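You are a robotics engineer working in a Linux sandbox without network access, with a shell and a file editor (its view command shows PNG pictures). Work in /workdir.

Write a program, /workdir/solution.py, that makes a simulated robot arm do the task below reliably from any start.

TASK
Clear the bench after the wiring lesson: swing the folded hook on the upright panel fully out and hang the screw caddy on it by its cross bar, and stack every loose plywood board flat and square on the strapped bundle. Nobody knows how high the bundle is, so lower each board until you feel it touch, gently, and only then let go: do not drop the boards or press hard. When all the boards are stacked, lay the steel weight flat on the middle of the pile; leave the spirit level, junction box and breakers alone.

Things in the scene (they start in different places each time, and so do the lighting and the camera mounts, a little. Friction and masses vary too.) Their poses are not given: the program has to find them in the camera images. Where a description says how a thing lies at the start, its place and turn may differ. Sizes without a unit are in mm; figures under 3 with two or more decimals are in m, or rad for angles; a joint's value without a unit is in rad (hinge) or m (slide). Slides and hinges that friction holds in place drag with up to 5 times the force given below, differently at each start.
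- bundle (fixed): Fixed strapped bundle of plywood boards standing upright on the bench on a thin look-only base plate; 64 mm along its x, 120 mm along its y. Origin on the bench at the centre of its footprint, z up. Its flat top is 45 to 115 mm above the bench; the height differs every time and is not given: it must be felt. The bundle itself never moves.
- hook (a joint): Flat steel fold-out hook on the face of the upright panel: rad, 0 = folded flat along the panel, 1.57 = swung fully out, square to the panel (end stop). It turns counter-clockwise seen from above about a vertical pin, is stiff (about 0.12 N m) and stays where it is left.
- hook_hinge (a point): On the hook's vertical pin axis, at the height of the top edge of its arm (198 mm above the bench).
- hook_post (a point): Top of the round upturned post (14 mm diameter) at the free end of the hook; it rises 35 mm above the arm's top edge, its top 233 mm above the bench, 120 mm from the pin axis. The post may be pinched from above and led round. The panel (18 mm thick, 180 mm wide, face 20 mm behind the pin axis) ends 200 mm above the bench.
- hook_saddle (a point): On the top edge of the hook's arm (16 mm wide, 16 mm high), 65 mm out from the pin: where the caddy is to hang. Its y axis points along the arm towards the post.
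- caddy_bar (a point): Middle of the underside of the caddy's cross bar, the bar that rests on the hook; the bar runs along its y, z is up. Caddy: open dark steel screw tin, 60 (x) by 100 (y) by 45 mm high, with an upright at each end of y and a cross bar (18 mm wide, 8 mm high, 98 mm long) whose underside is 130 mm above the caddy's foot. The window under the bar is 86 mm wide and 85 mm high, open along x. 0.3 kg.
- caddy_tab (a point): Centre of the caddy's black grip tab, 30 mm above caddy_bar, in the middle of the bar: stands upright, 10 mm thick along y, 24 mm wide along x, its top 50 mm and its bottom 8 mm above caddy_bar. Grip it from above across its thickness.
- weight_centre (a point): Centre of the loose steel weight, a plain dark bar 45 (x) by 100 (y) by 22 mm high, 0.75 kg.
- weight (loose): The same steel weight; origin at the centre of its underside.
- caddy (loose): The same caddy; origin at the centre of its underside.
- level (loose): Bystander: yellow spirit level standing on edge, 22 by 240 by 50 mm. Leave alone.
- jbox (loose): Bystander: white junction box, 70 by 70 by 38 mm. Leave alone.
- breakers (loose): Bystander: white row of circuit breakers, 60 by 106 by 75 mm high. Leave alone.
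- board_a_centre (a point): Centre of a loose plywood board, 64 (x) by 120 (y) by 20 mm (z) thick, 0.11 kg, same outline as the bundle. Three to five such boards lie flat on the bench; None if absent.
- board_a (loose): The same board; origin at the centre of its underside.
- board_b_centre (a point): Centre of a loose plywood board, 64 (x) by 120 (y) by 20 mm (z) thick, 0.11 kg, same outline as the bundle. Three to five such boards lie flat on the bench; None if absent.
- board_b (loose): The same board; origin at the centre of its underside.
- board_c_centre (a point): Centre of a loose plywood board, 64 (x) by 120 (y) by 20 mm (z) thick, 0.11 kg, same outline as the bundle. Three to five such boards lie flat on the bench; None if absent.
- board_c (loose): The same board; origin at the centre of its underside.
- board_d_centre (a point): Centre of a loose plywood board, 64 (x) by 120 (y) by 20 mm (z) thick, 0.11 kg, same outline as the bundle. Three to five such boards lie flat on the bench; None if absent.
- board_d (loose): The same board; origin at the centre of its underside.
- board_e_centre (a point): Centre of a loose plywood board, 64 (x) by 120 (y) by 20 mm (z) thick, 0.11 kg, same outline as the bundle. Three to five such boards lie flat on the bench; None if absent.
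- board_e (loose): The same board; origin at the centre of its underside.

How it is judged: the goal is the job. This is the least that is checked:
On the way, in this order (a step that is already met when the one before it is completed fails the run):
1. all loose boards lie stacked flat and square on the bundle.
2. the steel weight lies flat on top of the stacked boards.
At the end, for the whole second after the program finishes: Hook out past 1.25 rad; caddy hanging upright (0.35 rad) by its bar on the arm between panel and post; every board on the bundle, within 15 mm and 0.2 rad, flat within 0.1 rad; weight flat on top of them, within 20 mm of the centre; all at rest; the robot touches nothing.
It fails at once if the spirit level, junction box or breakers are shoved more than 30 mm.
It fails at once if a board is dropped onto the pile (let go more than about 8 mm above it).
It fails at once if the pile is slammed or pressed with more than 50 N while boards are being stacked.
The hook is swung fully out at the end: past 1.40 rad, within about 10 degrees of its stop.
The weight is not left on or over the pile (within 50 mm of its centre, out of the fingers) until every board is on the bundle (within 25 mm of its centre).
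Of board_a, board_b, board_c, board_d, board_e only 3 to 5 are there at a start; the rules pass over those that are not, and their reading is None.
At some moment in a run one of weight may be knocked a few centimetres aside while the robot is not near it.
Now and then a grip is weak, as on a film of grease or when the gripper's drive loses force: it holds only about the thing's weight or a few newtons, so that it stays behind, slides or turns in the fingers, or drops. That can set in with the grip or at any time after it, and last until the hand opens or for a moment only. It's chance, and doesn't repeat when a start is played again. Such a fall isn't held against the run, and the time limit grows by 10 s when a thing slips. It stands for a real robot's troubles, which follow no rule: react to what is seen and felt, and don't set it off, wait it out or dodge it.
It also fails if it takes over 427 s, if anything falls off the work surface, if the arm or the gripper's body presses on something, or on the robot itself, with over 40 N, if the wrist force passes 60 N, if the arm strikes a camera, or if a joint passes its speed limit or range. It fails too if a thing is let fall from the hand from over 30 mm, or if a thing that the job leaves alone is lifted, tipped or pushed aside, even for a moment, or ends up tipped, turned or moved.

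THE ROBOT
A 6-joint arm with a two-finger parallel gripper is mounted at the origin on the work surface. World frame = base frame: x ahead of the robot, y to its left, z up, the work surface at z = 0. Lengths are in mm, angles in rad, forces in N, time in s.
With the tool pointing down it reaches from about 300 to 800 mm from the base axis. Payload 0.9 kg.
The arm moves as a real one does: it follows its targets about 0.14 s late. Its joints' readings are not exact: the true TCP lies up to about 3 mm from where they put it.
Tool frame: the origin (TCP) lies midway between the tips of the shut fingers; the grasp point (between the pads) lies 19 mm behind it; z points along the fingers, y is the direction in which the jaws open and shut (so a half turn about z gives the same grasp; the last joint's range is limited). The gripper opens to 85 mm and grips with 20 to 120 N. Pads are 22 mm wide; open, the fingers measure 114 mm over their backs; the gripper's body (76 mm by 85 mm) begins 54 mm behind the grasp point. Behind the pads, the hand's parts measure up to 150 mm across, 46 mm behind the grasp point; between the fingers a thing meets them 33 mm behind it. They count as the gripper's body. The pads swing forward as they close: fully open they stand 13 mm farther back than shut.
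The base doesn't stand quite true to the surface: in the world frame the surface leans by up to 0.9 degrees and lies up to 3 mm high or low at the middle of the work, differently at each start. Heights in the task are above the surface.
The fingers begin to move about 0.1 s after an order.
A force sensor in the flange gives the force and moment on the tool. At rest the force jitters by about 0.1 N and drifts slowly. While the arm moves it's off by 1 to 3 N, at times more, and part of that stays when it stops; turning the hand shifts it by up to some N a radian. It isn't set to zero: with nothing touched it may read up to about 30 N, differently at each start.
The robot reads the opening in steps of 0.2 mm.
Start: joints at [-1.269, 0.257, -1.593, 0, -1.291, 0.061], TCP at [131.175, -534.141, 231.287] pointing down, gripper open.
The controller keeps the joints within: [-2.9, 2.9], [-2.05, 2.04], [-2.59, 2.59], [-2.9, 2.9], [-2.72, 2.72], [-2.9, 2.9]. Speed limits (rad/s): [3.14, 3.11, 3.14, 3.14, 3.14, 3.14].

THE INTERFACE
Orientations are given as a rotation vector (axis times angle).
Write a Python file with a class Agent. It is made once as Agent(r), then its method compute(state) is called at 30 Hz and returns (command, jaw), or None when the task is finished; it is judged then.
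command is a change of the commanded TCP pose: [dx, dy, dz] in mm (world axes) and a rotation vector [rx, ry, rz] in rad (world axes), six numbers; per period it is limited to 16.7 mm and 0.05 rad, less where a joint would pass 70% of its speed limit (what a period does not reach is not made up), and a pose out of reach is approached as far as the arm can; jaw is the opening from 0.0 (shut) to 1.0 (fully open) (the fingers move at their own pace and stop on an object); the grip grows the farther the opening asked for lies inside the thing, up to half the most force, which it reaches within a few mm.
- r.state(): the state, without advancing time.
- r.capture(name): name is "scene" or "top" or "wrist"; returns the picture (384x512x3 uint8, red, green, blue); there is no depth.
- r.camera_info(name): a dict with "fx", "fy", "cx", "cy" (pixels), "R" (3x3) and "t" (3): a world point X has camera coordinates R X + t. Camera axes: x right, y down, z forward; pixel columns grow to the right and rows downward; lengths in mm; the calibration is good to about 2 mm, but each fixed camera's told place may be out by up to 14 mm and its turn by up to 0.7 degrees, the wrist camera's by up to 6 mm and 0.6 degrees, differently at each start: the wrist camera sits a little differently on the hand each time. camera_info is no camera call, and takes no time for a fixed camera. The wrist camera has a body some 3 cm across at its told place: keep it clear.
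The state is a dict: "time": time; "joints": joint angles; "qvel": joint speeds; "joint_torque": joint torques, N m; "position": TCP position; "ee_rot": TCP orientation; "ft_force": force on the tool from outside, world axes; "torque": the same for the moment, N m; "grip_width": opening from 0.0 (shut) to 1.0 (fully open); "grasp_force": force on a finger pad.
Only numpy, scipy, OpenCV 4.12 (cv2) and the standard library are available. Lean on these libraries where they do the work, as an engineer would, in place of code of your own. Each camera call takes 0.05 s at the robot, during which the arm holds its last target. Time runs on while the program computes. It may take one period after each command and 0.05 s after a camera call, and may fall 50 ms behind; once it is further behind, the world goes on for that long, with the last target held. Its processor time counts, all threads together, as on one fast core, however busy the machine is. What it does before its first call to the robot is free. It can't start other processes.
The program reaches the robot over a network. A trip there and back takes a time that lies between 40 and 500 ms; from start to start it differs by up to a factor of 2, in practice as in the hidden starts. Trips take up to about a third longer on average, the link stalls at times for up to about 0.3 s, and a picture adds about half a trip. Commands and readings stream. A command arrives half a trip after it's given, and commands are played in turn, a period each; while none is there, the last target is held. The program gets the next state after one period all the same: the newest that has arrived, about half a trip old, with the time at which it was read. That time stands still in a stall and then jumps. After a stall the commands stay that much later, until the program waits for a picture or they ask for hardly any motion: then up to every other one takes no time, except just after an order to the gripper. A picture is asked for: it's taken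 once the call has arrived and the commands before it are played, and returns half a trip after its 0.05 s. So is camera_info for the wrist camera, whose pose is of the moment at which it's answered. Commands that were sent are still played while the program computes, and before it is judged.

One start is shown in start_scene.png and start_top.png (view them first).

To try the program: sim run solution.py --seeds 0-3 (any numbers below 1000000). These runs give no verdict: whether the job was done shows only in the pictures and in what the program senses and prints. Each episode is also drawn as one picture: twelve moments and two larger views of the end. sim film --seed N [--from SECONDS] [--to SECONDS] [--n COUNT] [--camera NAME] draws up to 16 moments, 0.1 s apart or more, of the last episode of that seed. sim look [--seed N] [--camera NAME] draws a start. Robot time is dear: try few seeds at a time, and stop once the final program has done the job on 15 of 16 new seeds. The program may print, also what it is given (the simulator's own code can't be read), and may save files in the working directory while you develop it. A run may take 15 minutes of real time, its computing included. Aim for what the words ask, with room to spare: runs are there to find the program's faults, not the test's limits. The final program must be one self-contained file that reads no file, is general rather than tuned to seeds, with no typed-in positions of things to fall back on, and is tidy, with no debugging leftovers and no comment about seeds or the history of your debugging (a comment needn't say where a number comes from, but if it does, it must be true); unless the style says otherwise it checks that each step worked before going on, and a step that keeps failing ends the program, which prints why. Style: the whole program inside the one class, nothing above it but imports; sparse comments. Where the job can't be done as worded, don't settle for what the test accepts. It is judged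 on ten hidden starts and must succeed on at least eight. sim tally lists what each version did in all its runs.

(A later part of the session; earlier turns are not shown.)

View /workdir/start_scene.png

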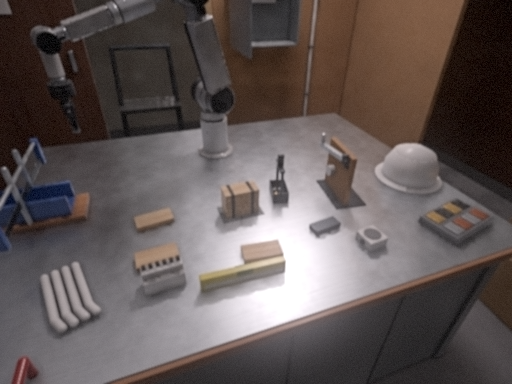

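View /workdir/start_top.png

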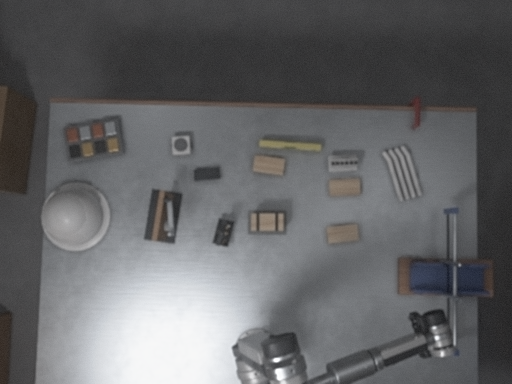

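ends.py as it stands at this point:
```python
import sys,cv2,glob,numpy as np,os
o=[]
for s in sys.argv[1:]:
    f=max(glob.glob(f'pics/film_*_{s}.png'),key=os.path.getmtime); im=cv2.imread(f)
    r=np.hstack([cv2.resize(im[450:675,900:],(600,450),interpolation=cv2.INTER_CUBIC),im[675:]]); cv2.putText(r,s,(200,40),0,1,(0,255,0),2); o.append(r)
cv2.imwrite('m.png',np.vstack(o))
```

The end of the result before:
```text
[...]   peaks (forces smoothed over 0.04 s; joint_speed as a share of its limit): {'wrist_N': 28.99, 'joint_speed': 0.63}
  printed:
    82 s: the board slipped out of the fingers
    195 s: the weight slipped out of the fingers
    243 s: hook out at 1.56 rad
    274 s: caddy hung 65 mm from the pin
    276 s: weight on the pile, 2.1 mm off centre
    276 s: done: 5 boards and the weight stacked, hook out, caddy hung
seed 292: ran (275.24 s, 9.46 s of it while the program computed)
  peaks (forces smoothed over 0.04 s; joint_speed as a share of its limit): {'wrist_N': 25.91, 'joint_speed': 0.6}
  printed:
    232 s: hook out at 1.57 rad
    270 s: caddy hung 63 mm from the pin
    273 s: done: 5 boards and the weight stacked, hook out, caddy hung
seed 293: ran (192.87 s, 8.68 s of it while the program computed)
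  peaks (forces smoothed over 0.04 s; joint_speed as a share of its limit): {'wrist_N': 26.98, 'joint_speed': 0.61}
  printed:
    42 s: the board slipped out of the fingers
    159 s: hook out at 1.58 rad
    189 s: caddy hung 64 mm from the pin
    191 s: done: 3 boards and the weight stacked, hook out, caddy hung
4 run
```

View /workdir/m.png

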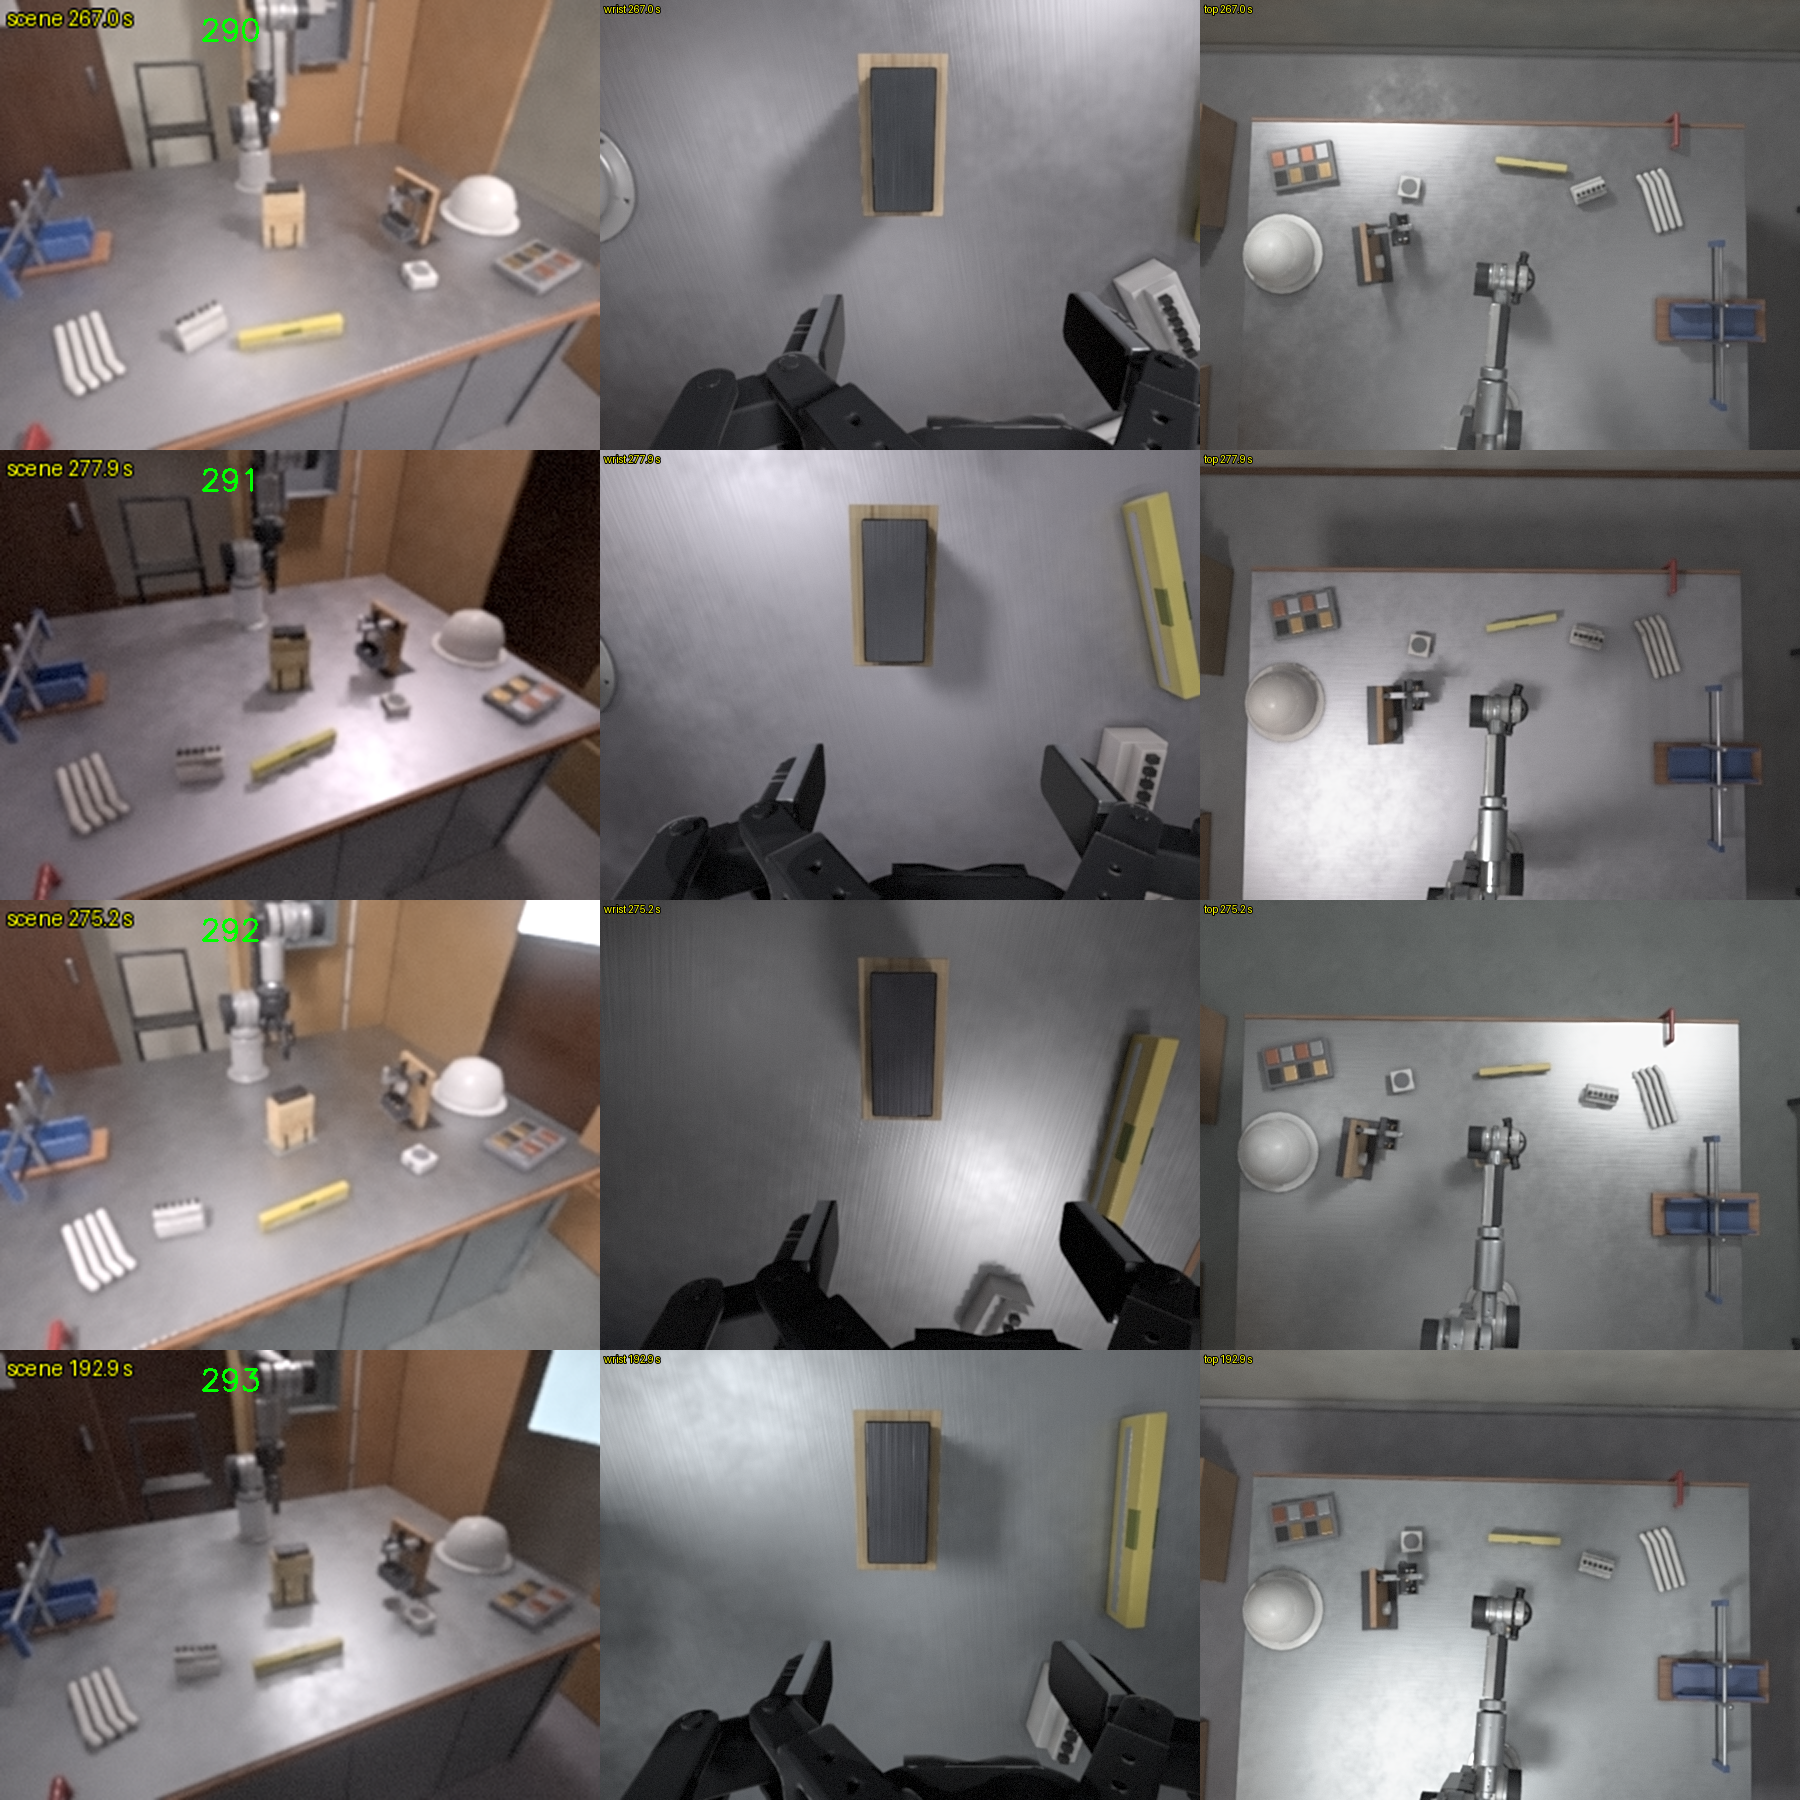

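```bash
cd /workdir && sim run solution.py --seeds 294-297 | tee k2.txt | grep -v "on the pile, [01]\.\|drawn"; python3 ends.py 294 295 296 297
```

View /workdir/m.png

```text
seed 294: ran (235.22 s, 8.43 s of it while the program computed)
  peaks (forces smoothed over 0.04 s; joint_speed as a share of its limit): {'wrist_N': 22.2, 'joint_speed': 0.62}
  printed:
    198 s: hook out at 1.57 rad
    230 s: caddy hung 65 mm from the pin
    233 s: done: 4 boards and the weight stacked, hook out, caddy hung
seed 295: ran (222.31 s, 8.39 s of it while the program computed)
  peaks (forces smoothed over 0.04 s; joint_speed as a share of its limit): {'wrist_N': 27.16, 'joint_speed': 0.62}
  printed:
    189 s: hook out at 1.57 rad
    218 s: caddy hung 65 mm from the pin
    220 s: done: 4 boards and the weight stacked, hook out, caddy hung
seed 296: ran (228.53 s, 12.06 s of it while the program computed)
  peaks (forces smoothed over 0.04 s; joint_speed as a share of its limit): {'wrist_N': 25.51, 'joint_speed': 0.62}
  printed:
    193 s: hook out at 1.57 rad
    224 s: caddy hung 64 mm from the pin
    227 s: weight on the pile, 3.9 mm off centre
    227 s: done: 4 boards and the weight stacked, hook out, caddy hung
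seed 297: ran (207.78 s, 7.88 s of it while the program computed)
  peaks (forces smoothed over 0.04 s; joint_speed as a share of its limit): {'wrist_N': 26.6, 'joint_speed': 0.62}
  printed:
    172 s: hook out at 1.57 rad
    203 s: caddy hung 64 mm from the pin
    206 s: done: 3 boards and the weight stacked, hook out, caddy hung
4 run
```

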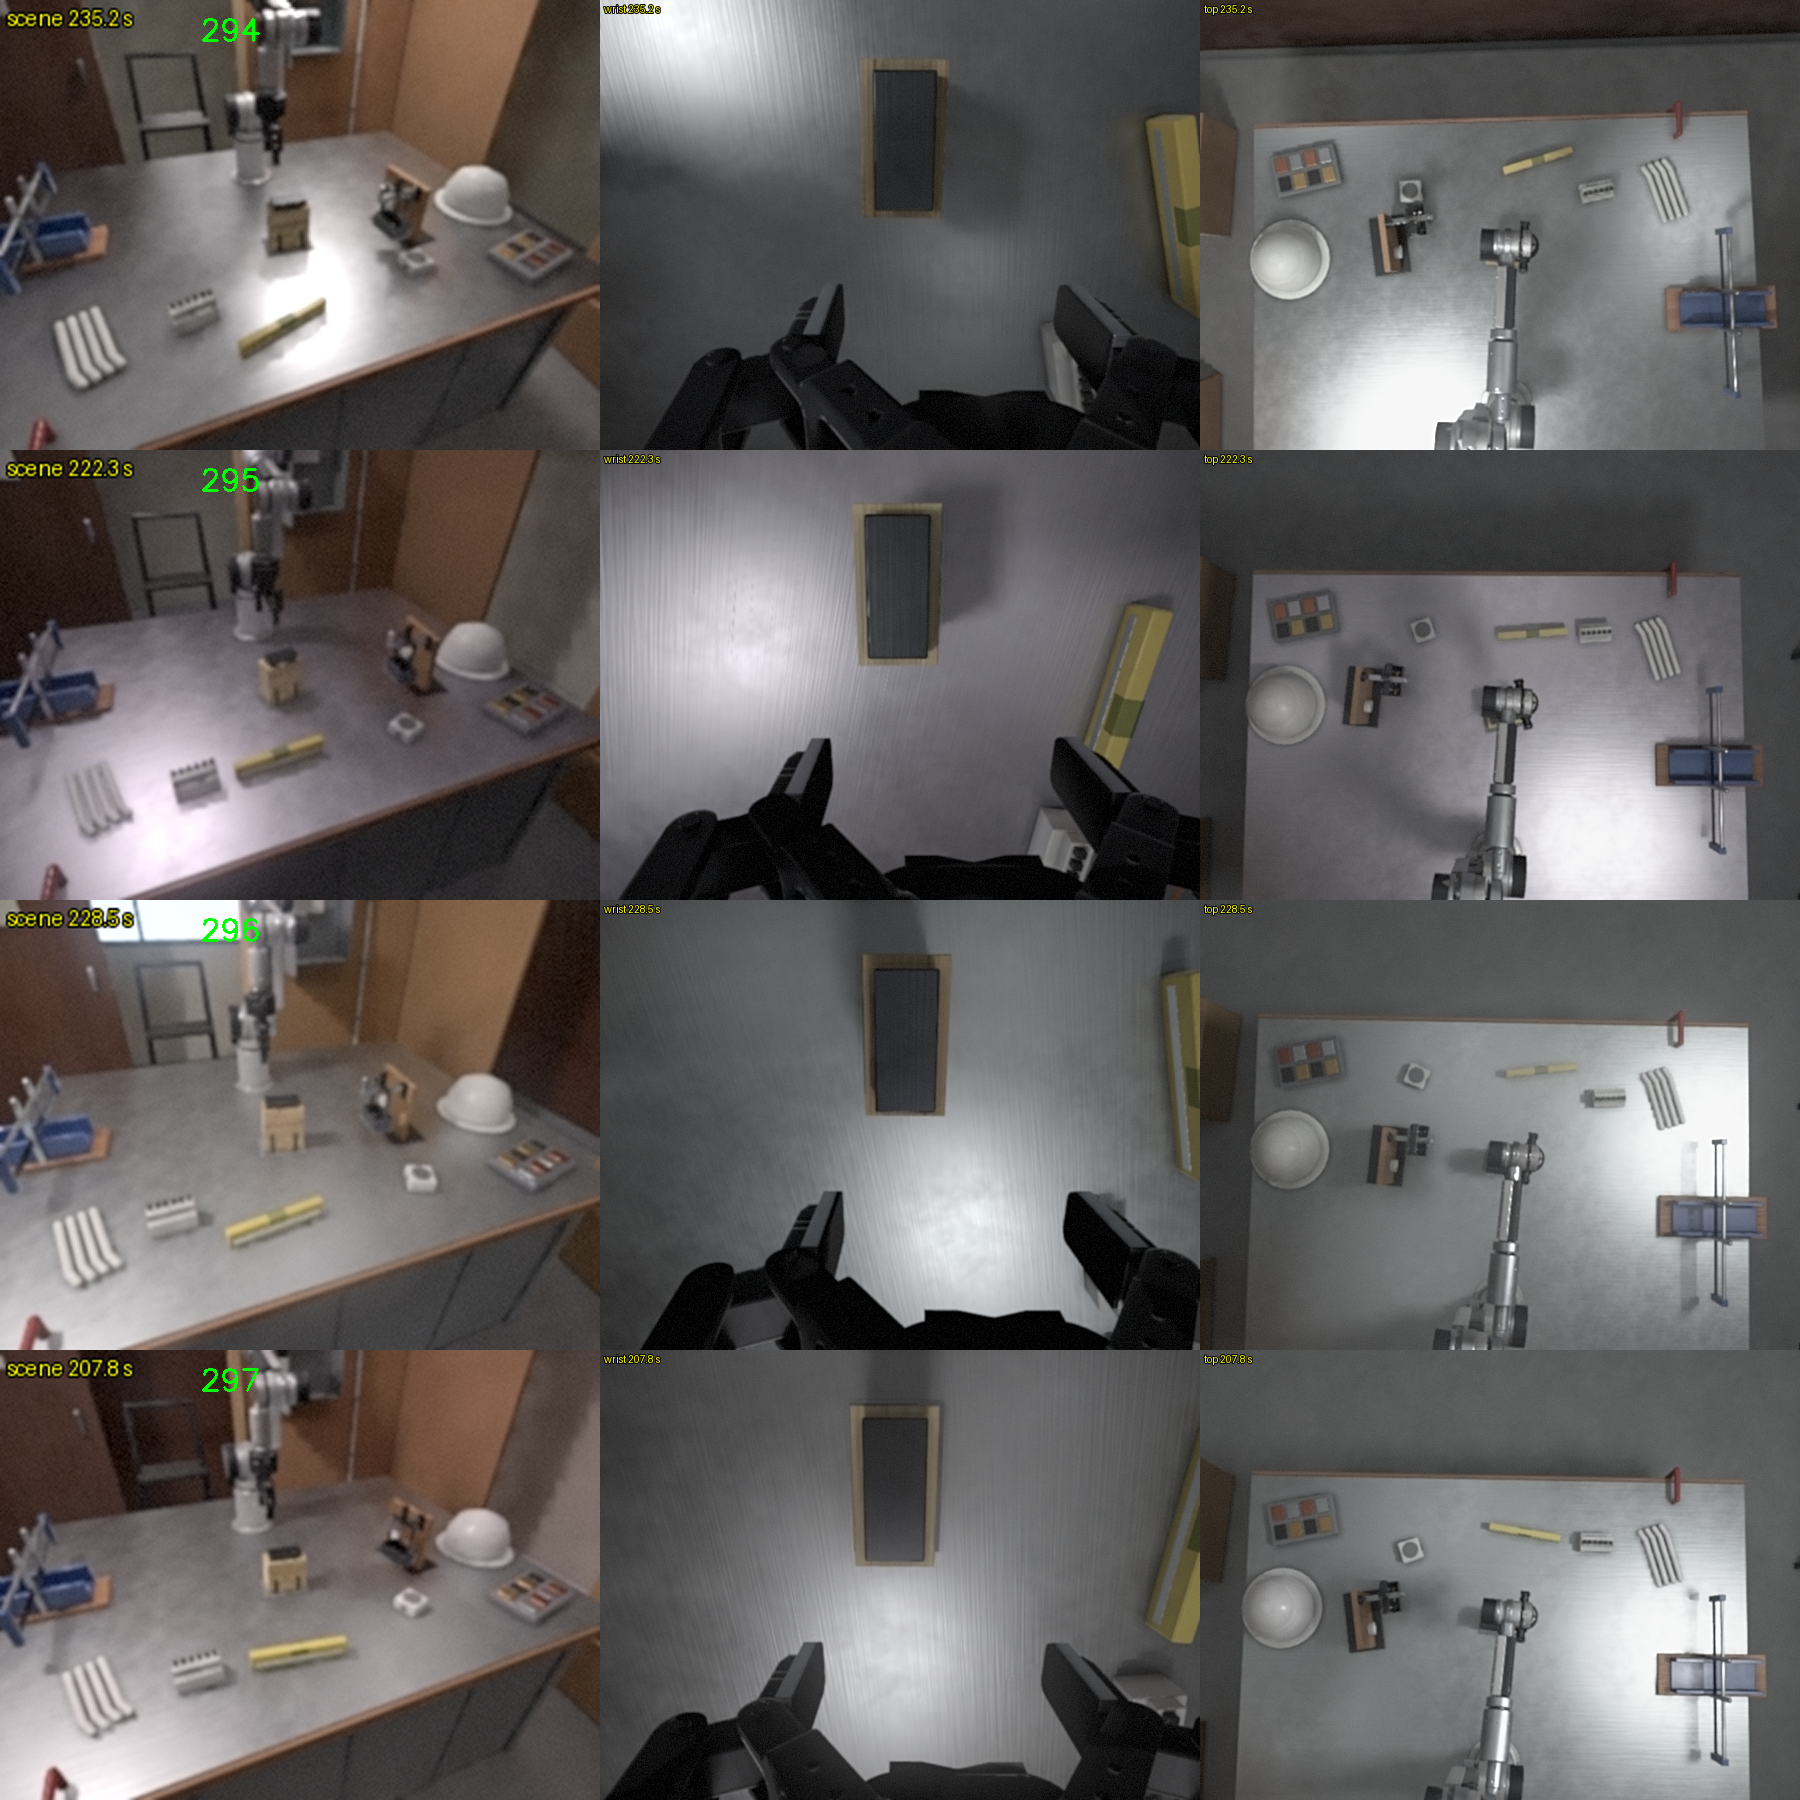

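```bash
cd /workdir && sim run solution.py --seeds 298-301 | tee k3.txt | grep -v "on the pile, [01]\.\|drawn"; python3 ends.py 298 299 300 301
```

View /workdir/m.png

```text
seed 298: ran (210.39 s, 7.82 s of it while the program computed)
  peaks (forces smoothed over 0.04 s; joint_speed as a share of its limit): {'wrist_N': 26.92, 'joint_speed': 0.62}
  printed:
    177 s: hook out at 1.57 rad
    205 s: caddy hung 65 mm from the pin
    208 s: done: 3 boards and the weight stacked, hook out, caddy hung
seed 299: ran (240.37 s, 9.88 s of it while the program computed)
  peaks (forces smoothed over 0.04 s; joint_speed as a share of its limit): {'wrist_N': 27.53, 'joint_speed': 0.61}
  printed:
    206 s: hook out at 1.57 rad
    236 s: caddy hung 65 mm from the pin
    239 s: done: 5 boards and the weight stacked, hook out, caddy hung
seed 300: ran (222.3 s, 8.55 s of it while the program computed)
  peaks (forces smoothed over 0.04 s; joint_speed as a share of its limit): {'wrist_N': 31.38, 'joint_speed': 0.61}
  printed:
    187 s: hook out at 1.56 rad
    218 s: caddy hung 64 mm from the pin
    220 s: done: 4 boards and the weight stacked, hook out, caddy hung
seed 301: ran (222.77 s, 8.7 s of it while the program computed)
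  peaks (forces smoothed over 0.04 s; joint_speed as a share of its limit): {'wrist_N': 25.68, 'joint_speed': 0.62}
  printed:
    187 s: hook out at 1.57 rad
    218 s: caddy hung 64 mm from the pin
    221 s: done: 4 boards and the weight stacked, hook out, caddy hung
4 run
```

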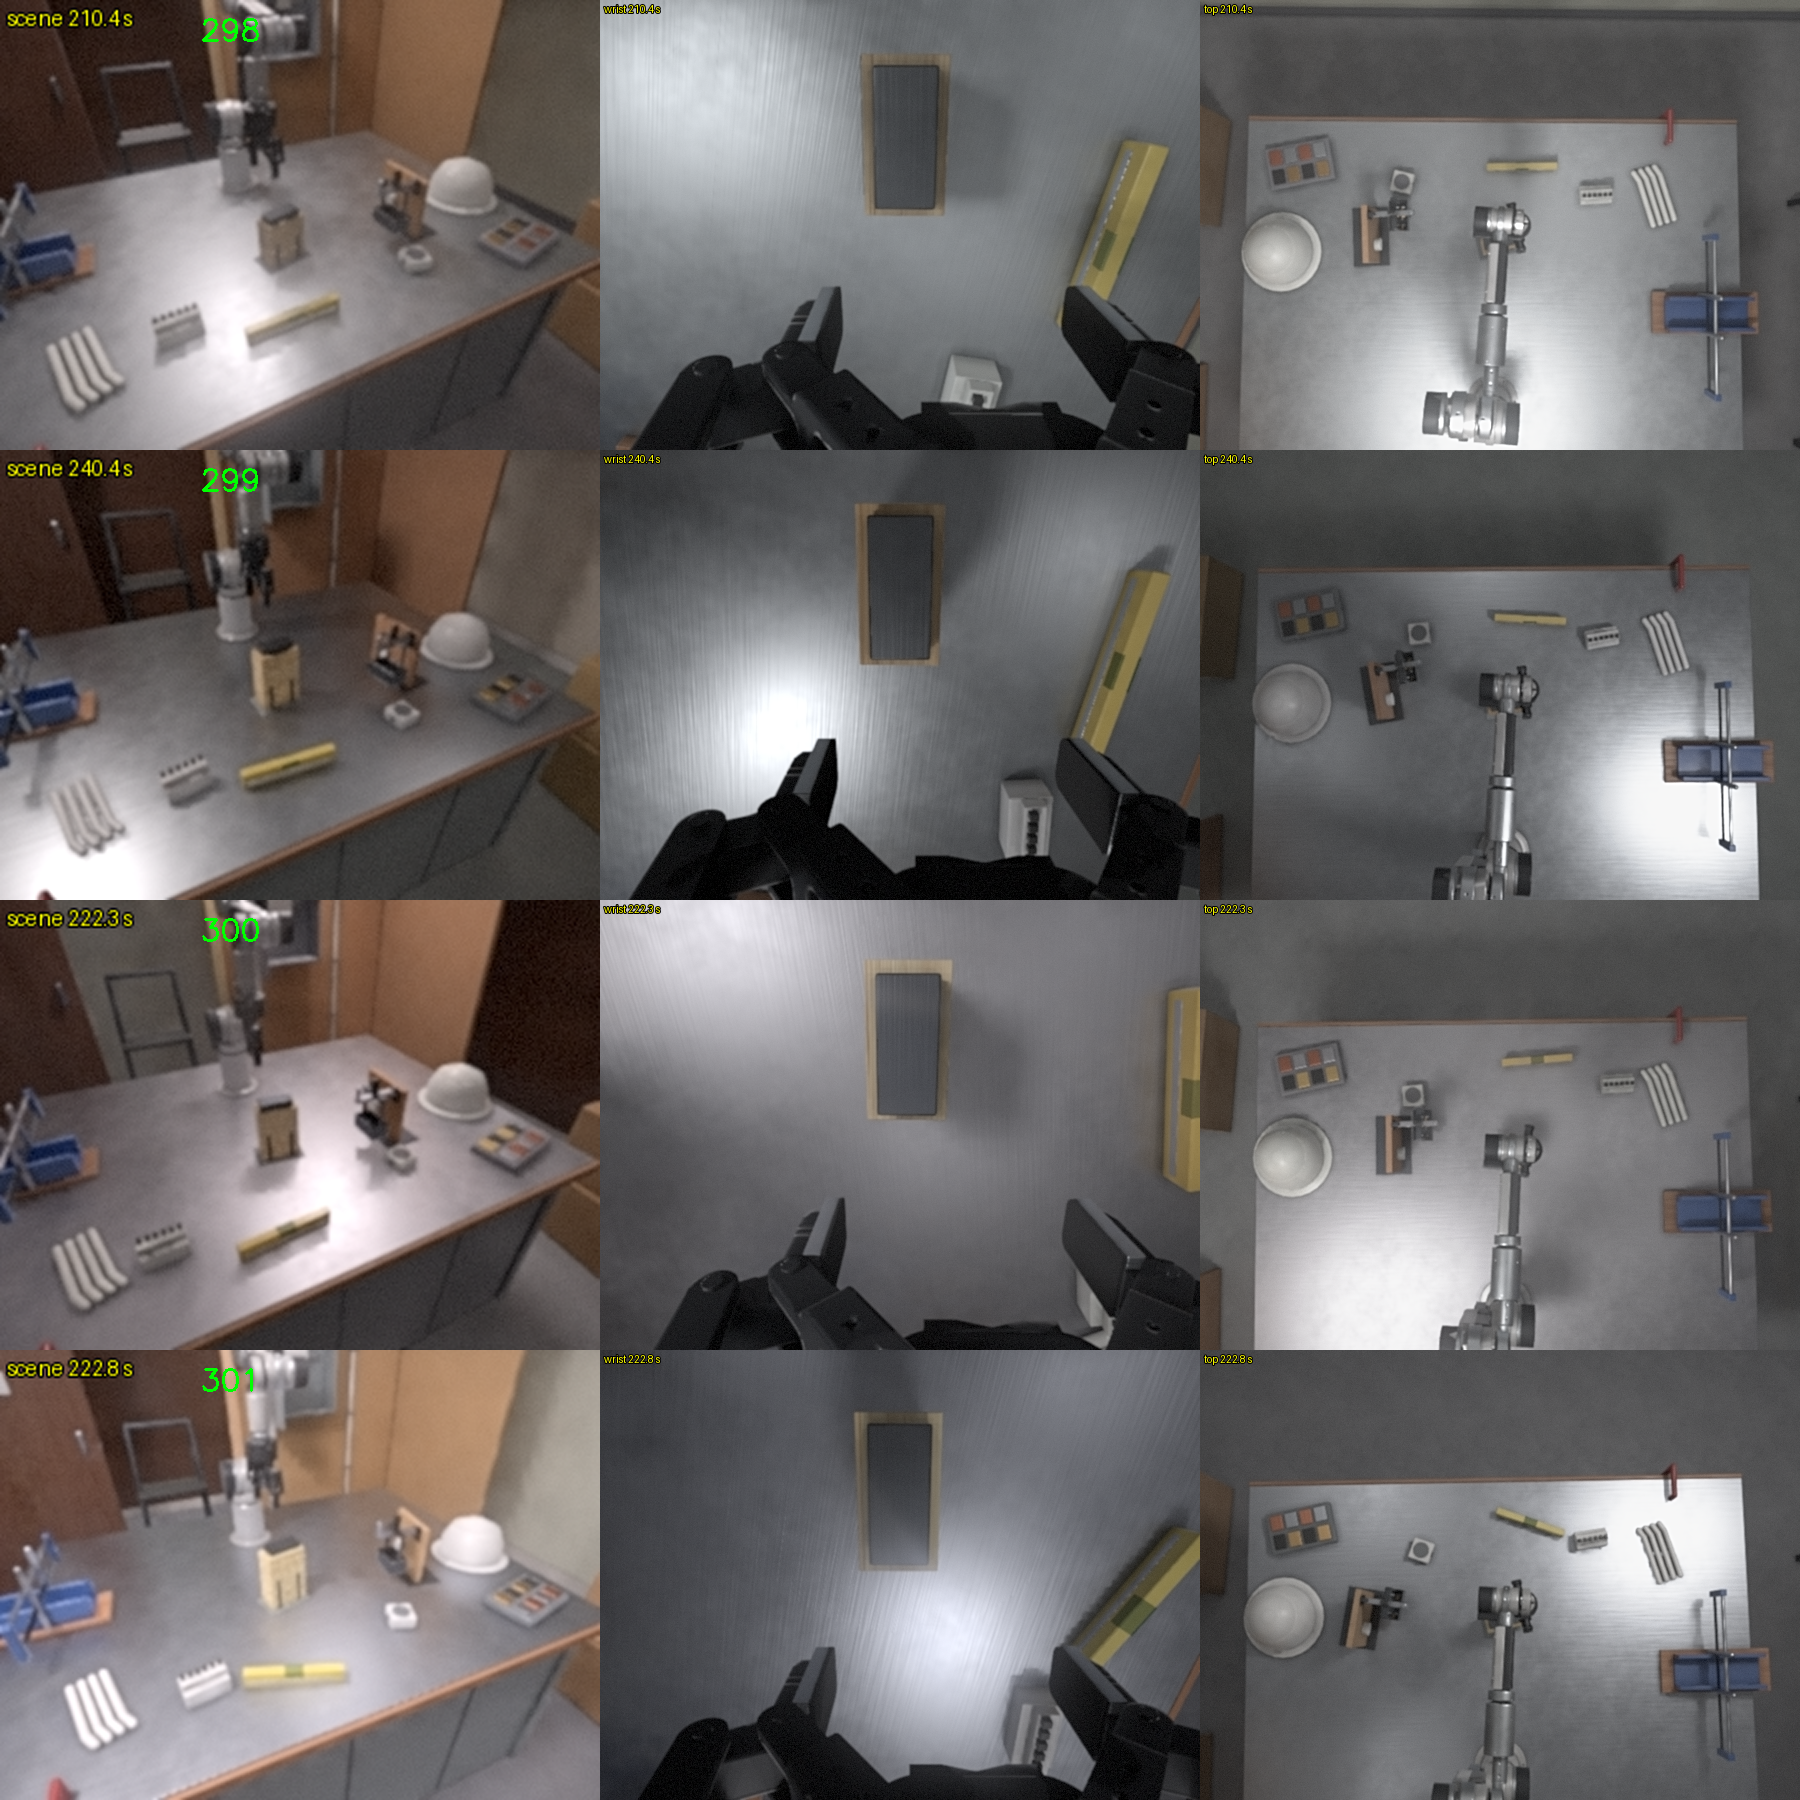

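```bash
cd /workdir && sim run solution.py --seeds 302-305 | tee k4.txt | grep -v "on the pile, [01]\.\|drawn"; python3 ends.py 302 303 304 305; sim tally | tail -14; md5sum solution.py; wc -l solution.py; grep -nE "note\(|seed|debug|open\(" solution.py; cat k[1-4].txt | grep -o "board on the pile, [0-9.]*" | sort | tail -1; cat k[1-4].txt | grep -o "weight on the pile, [0-9.]*" | sort | tail -1; cat k[1-4].txt | grep slipped;  cat k[1-4].txt | grep -o "ran ([0-9.]*" | sort | sed -n '1p;$p'
```

View /workdir/m.png

```text
seed 302: ran (248.45 s, 9.61 s of it while the program computed)
  peaks (forces smoothed over 0.04 s; joint_speed as a share of its limit): {'wrist_N': 27.73, 'joint_speed': 0.61}
  printed:
    213 s: hook out at 1.57 rad
    244 s: caddy hung 65 mm from the pin
    247 s: done: 5 boards and the weight stacked, hook out, caddy hung
seed 303: ran (237.92 s, 9.38 s of it while the program computed)
  peaks (forces smoothed over 0.04 s; joint_speed as a share of its limit): {'wrist_N': 30.55, 'joint_speed': 0.6}
  printed:
    125 s: the board slipped out of the fingers
    199 s: hook out at 1.56 rad
    233 s: caddy hung 64 mm from the pin
    236 s: weight on the pile, 2.9 mm off centre
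    236 s: done: 4 boards and the weight stacked, hook out, caddy hung
seed 304: ran (207.92 s, 8.67 s of it while the program computed)
  peaks (forces smoothed over 0.04 s; joint_speed as a share of its limit): {'wrist_N': 25.32, 'joint_speed': 0.64}
  printed:
    175 s: hook out at 1.58 rad
    204 s: caddy hung 65 mm from the pin
    206 s: weight on the pile, 2.1 mm off centre
    206 s: done: 3 boards and the weight stacked, hook out, caddy hung
seed 305: ran (261.66 s, 12.77 s of it while the program computed)
  peaks (forces smoothed over 0.04 s; joint_speed as a share of its limit): {'wrist_N': 29.9, 'joint_speed': 0.61}
  printed:
    226 s: hook out at 1.58 rad
    257 s: caddy hung 64 mm from the pin
    260 s: done: 5 boards and the weight stacked, hook out, caddy hung
4 run
versions 1-19: 46 runs
version 20, solution.py: 8 runs, on seeds 230-237; peak wrist force 29 N, highest fall 0 mm, largest shift of a thing to be left alone 0 mm
version 21, test.py: 1 runs, on seeds 236; peak wrist force 8 N, highest fall 0 mm, largest shift of a thing to be left alone 0 mm
version 22, solution.py: 1 runs, on seeds 236; peak wrist force 28 N, highest fall 0 mm, largest shift of a thing to be left alone 0 mm
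version 23, solution.py: 12 runs, on seeds 240-251; peak wrist force 30 N, highest fall 0 mm, largest shift of a thing to be left alone 10 mm
version 24, solution.py: 1 runs, on seeds 249; peak wrist force 30 N, highest fall 0 mm, largest shift of a thing to be left alone 0 mm
version 25, solution.py: 9 runs, on seeds 249,260-267; peak wrist force 31 N, highest fall 0 mm, largest shift of a thing to be left alone 0 mm
version 26, dbg.py: 1 runs, on seeds 264; peak wrist force 2 N, highest fall 0 mm, largest shift of a thing to be left alone 0 mm
version 27, test.py: 1 runs, on seeds 264; peak wrist force 1 N, highest fall 0 mm, largest shift of a thing to be left alone 0 mm
version 28, solution.py: 8 runs, on seeds 270-277; peak wrist force 30 N, highest fall 0 mm, largest shift of a thing to be left alone 0 mm
version 29, test.py: 1 runs, on seeds 274; peak wrist force 10 N, highest fall 0 mm, largest shift of a thing to be left alone 0 mm
version 30, solution.py: 1 runs, on seeds 274; peak wrist force 28 N, highest fall 0 mm, largest shift of a thing to be left alone 0 mm
version 31, solution.py as it stands: 16 runs, on seeds 290-305; peak wrist force 31 N, highest fall 9 mm, largest shift of a thing to be left alone 0 mm
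62127ccd8561680e1cd8498de21a4298  solution.py
1212 solution.py
board on the pile, 1.2
weight on the pile, 3.9
    82 s: the board slipped out of the fingers
    195 s: the weight slipped out of the fingers
    42 s: the board slipped out of the fingers
    125 s: the board slipped out of the fingers
ran (192.87
ran (277.87
```

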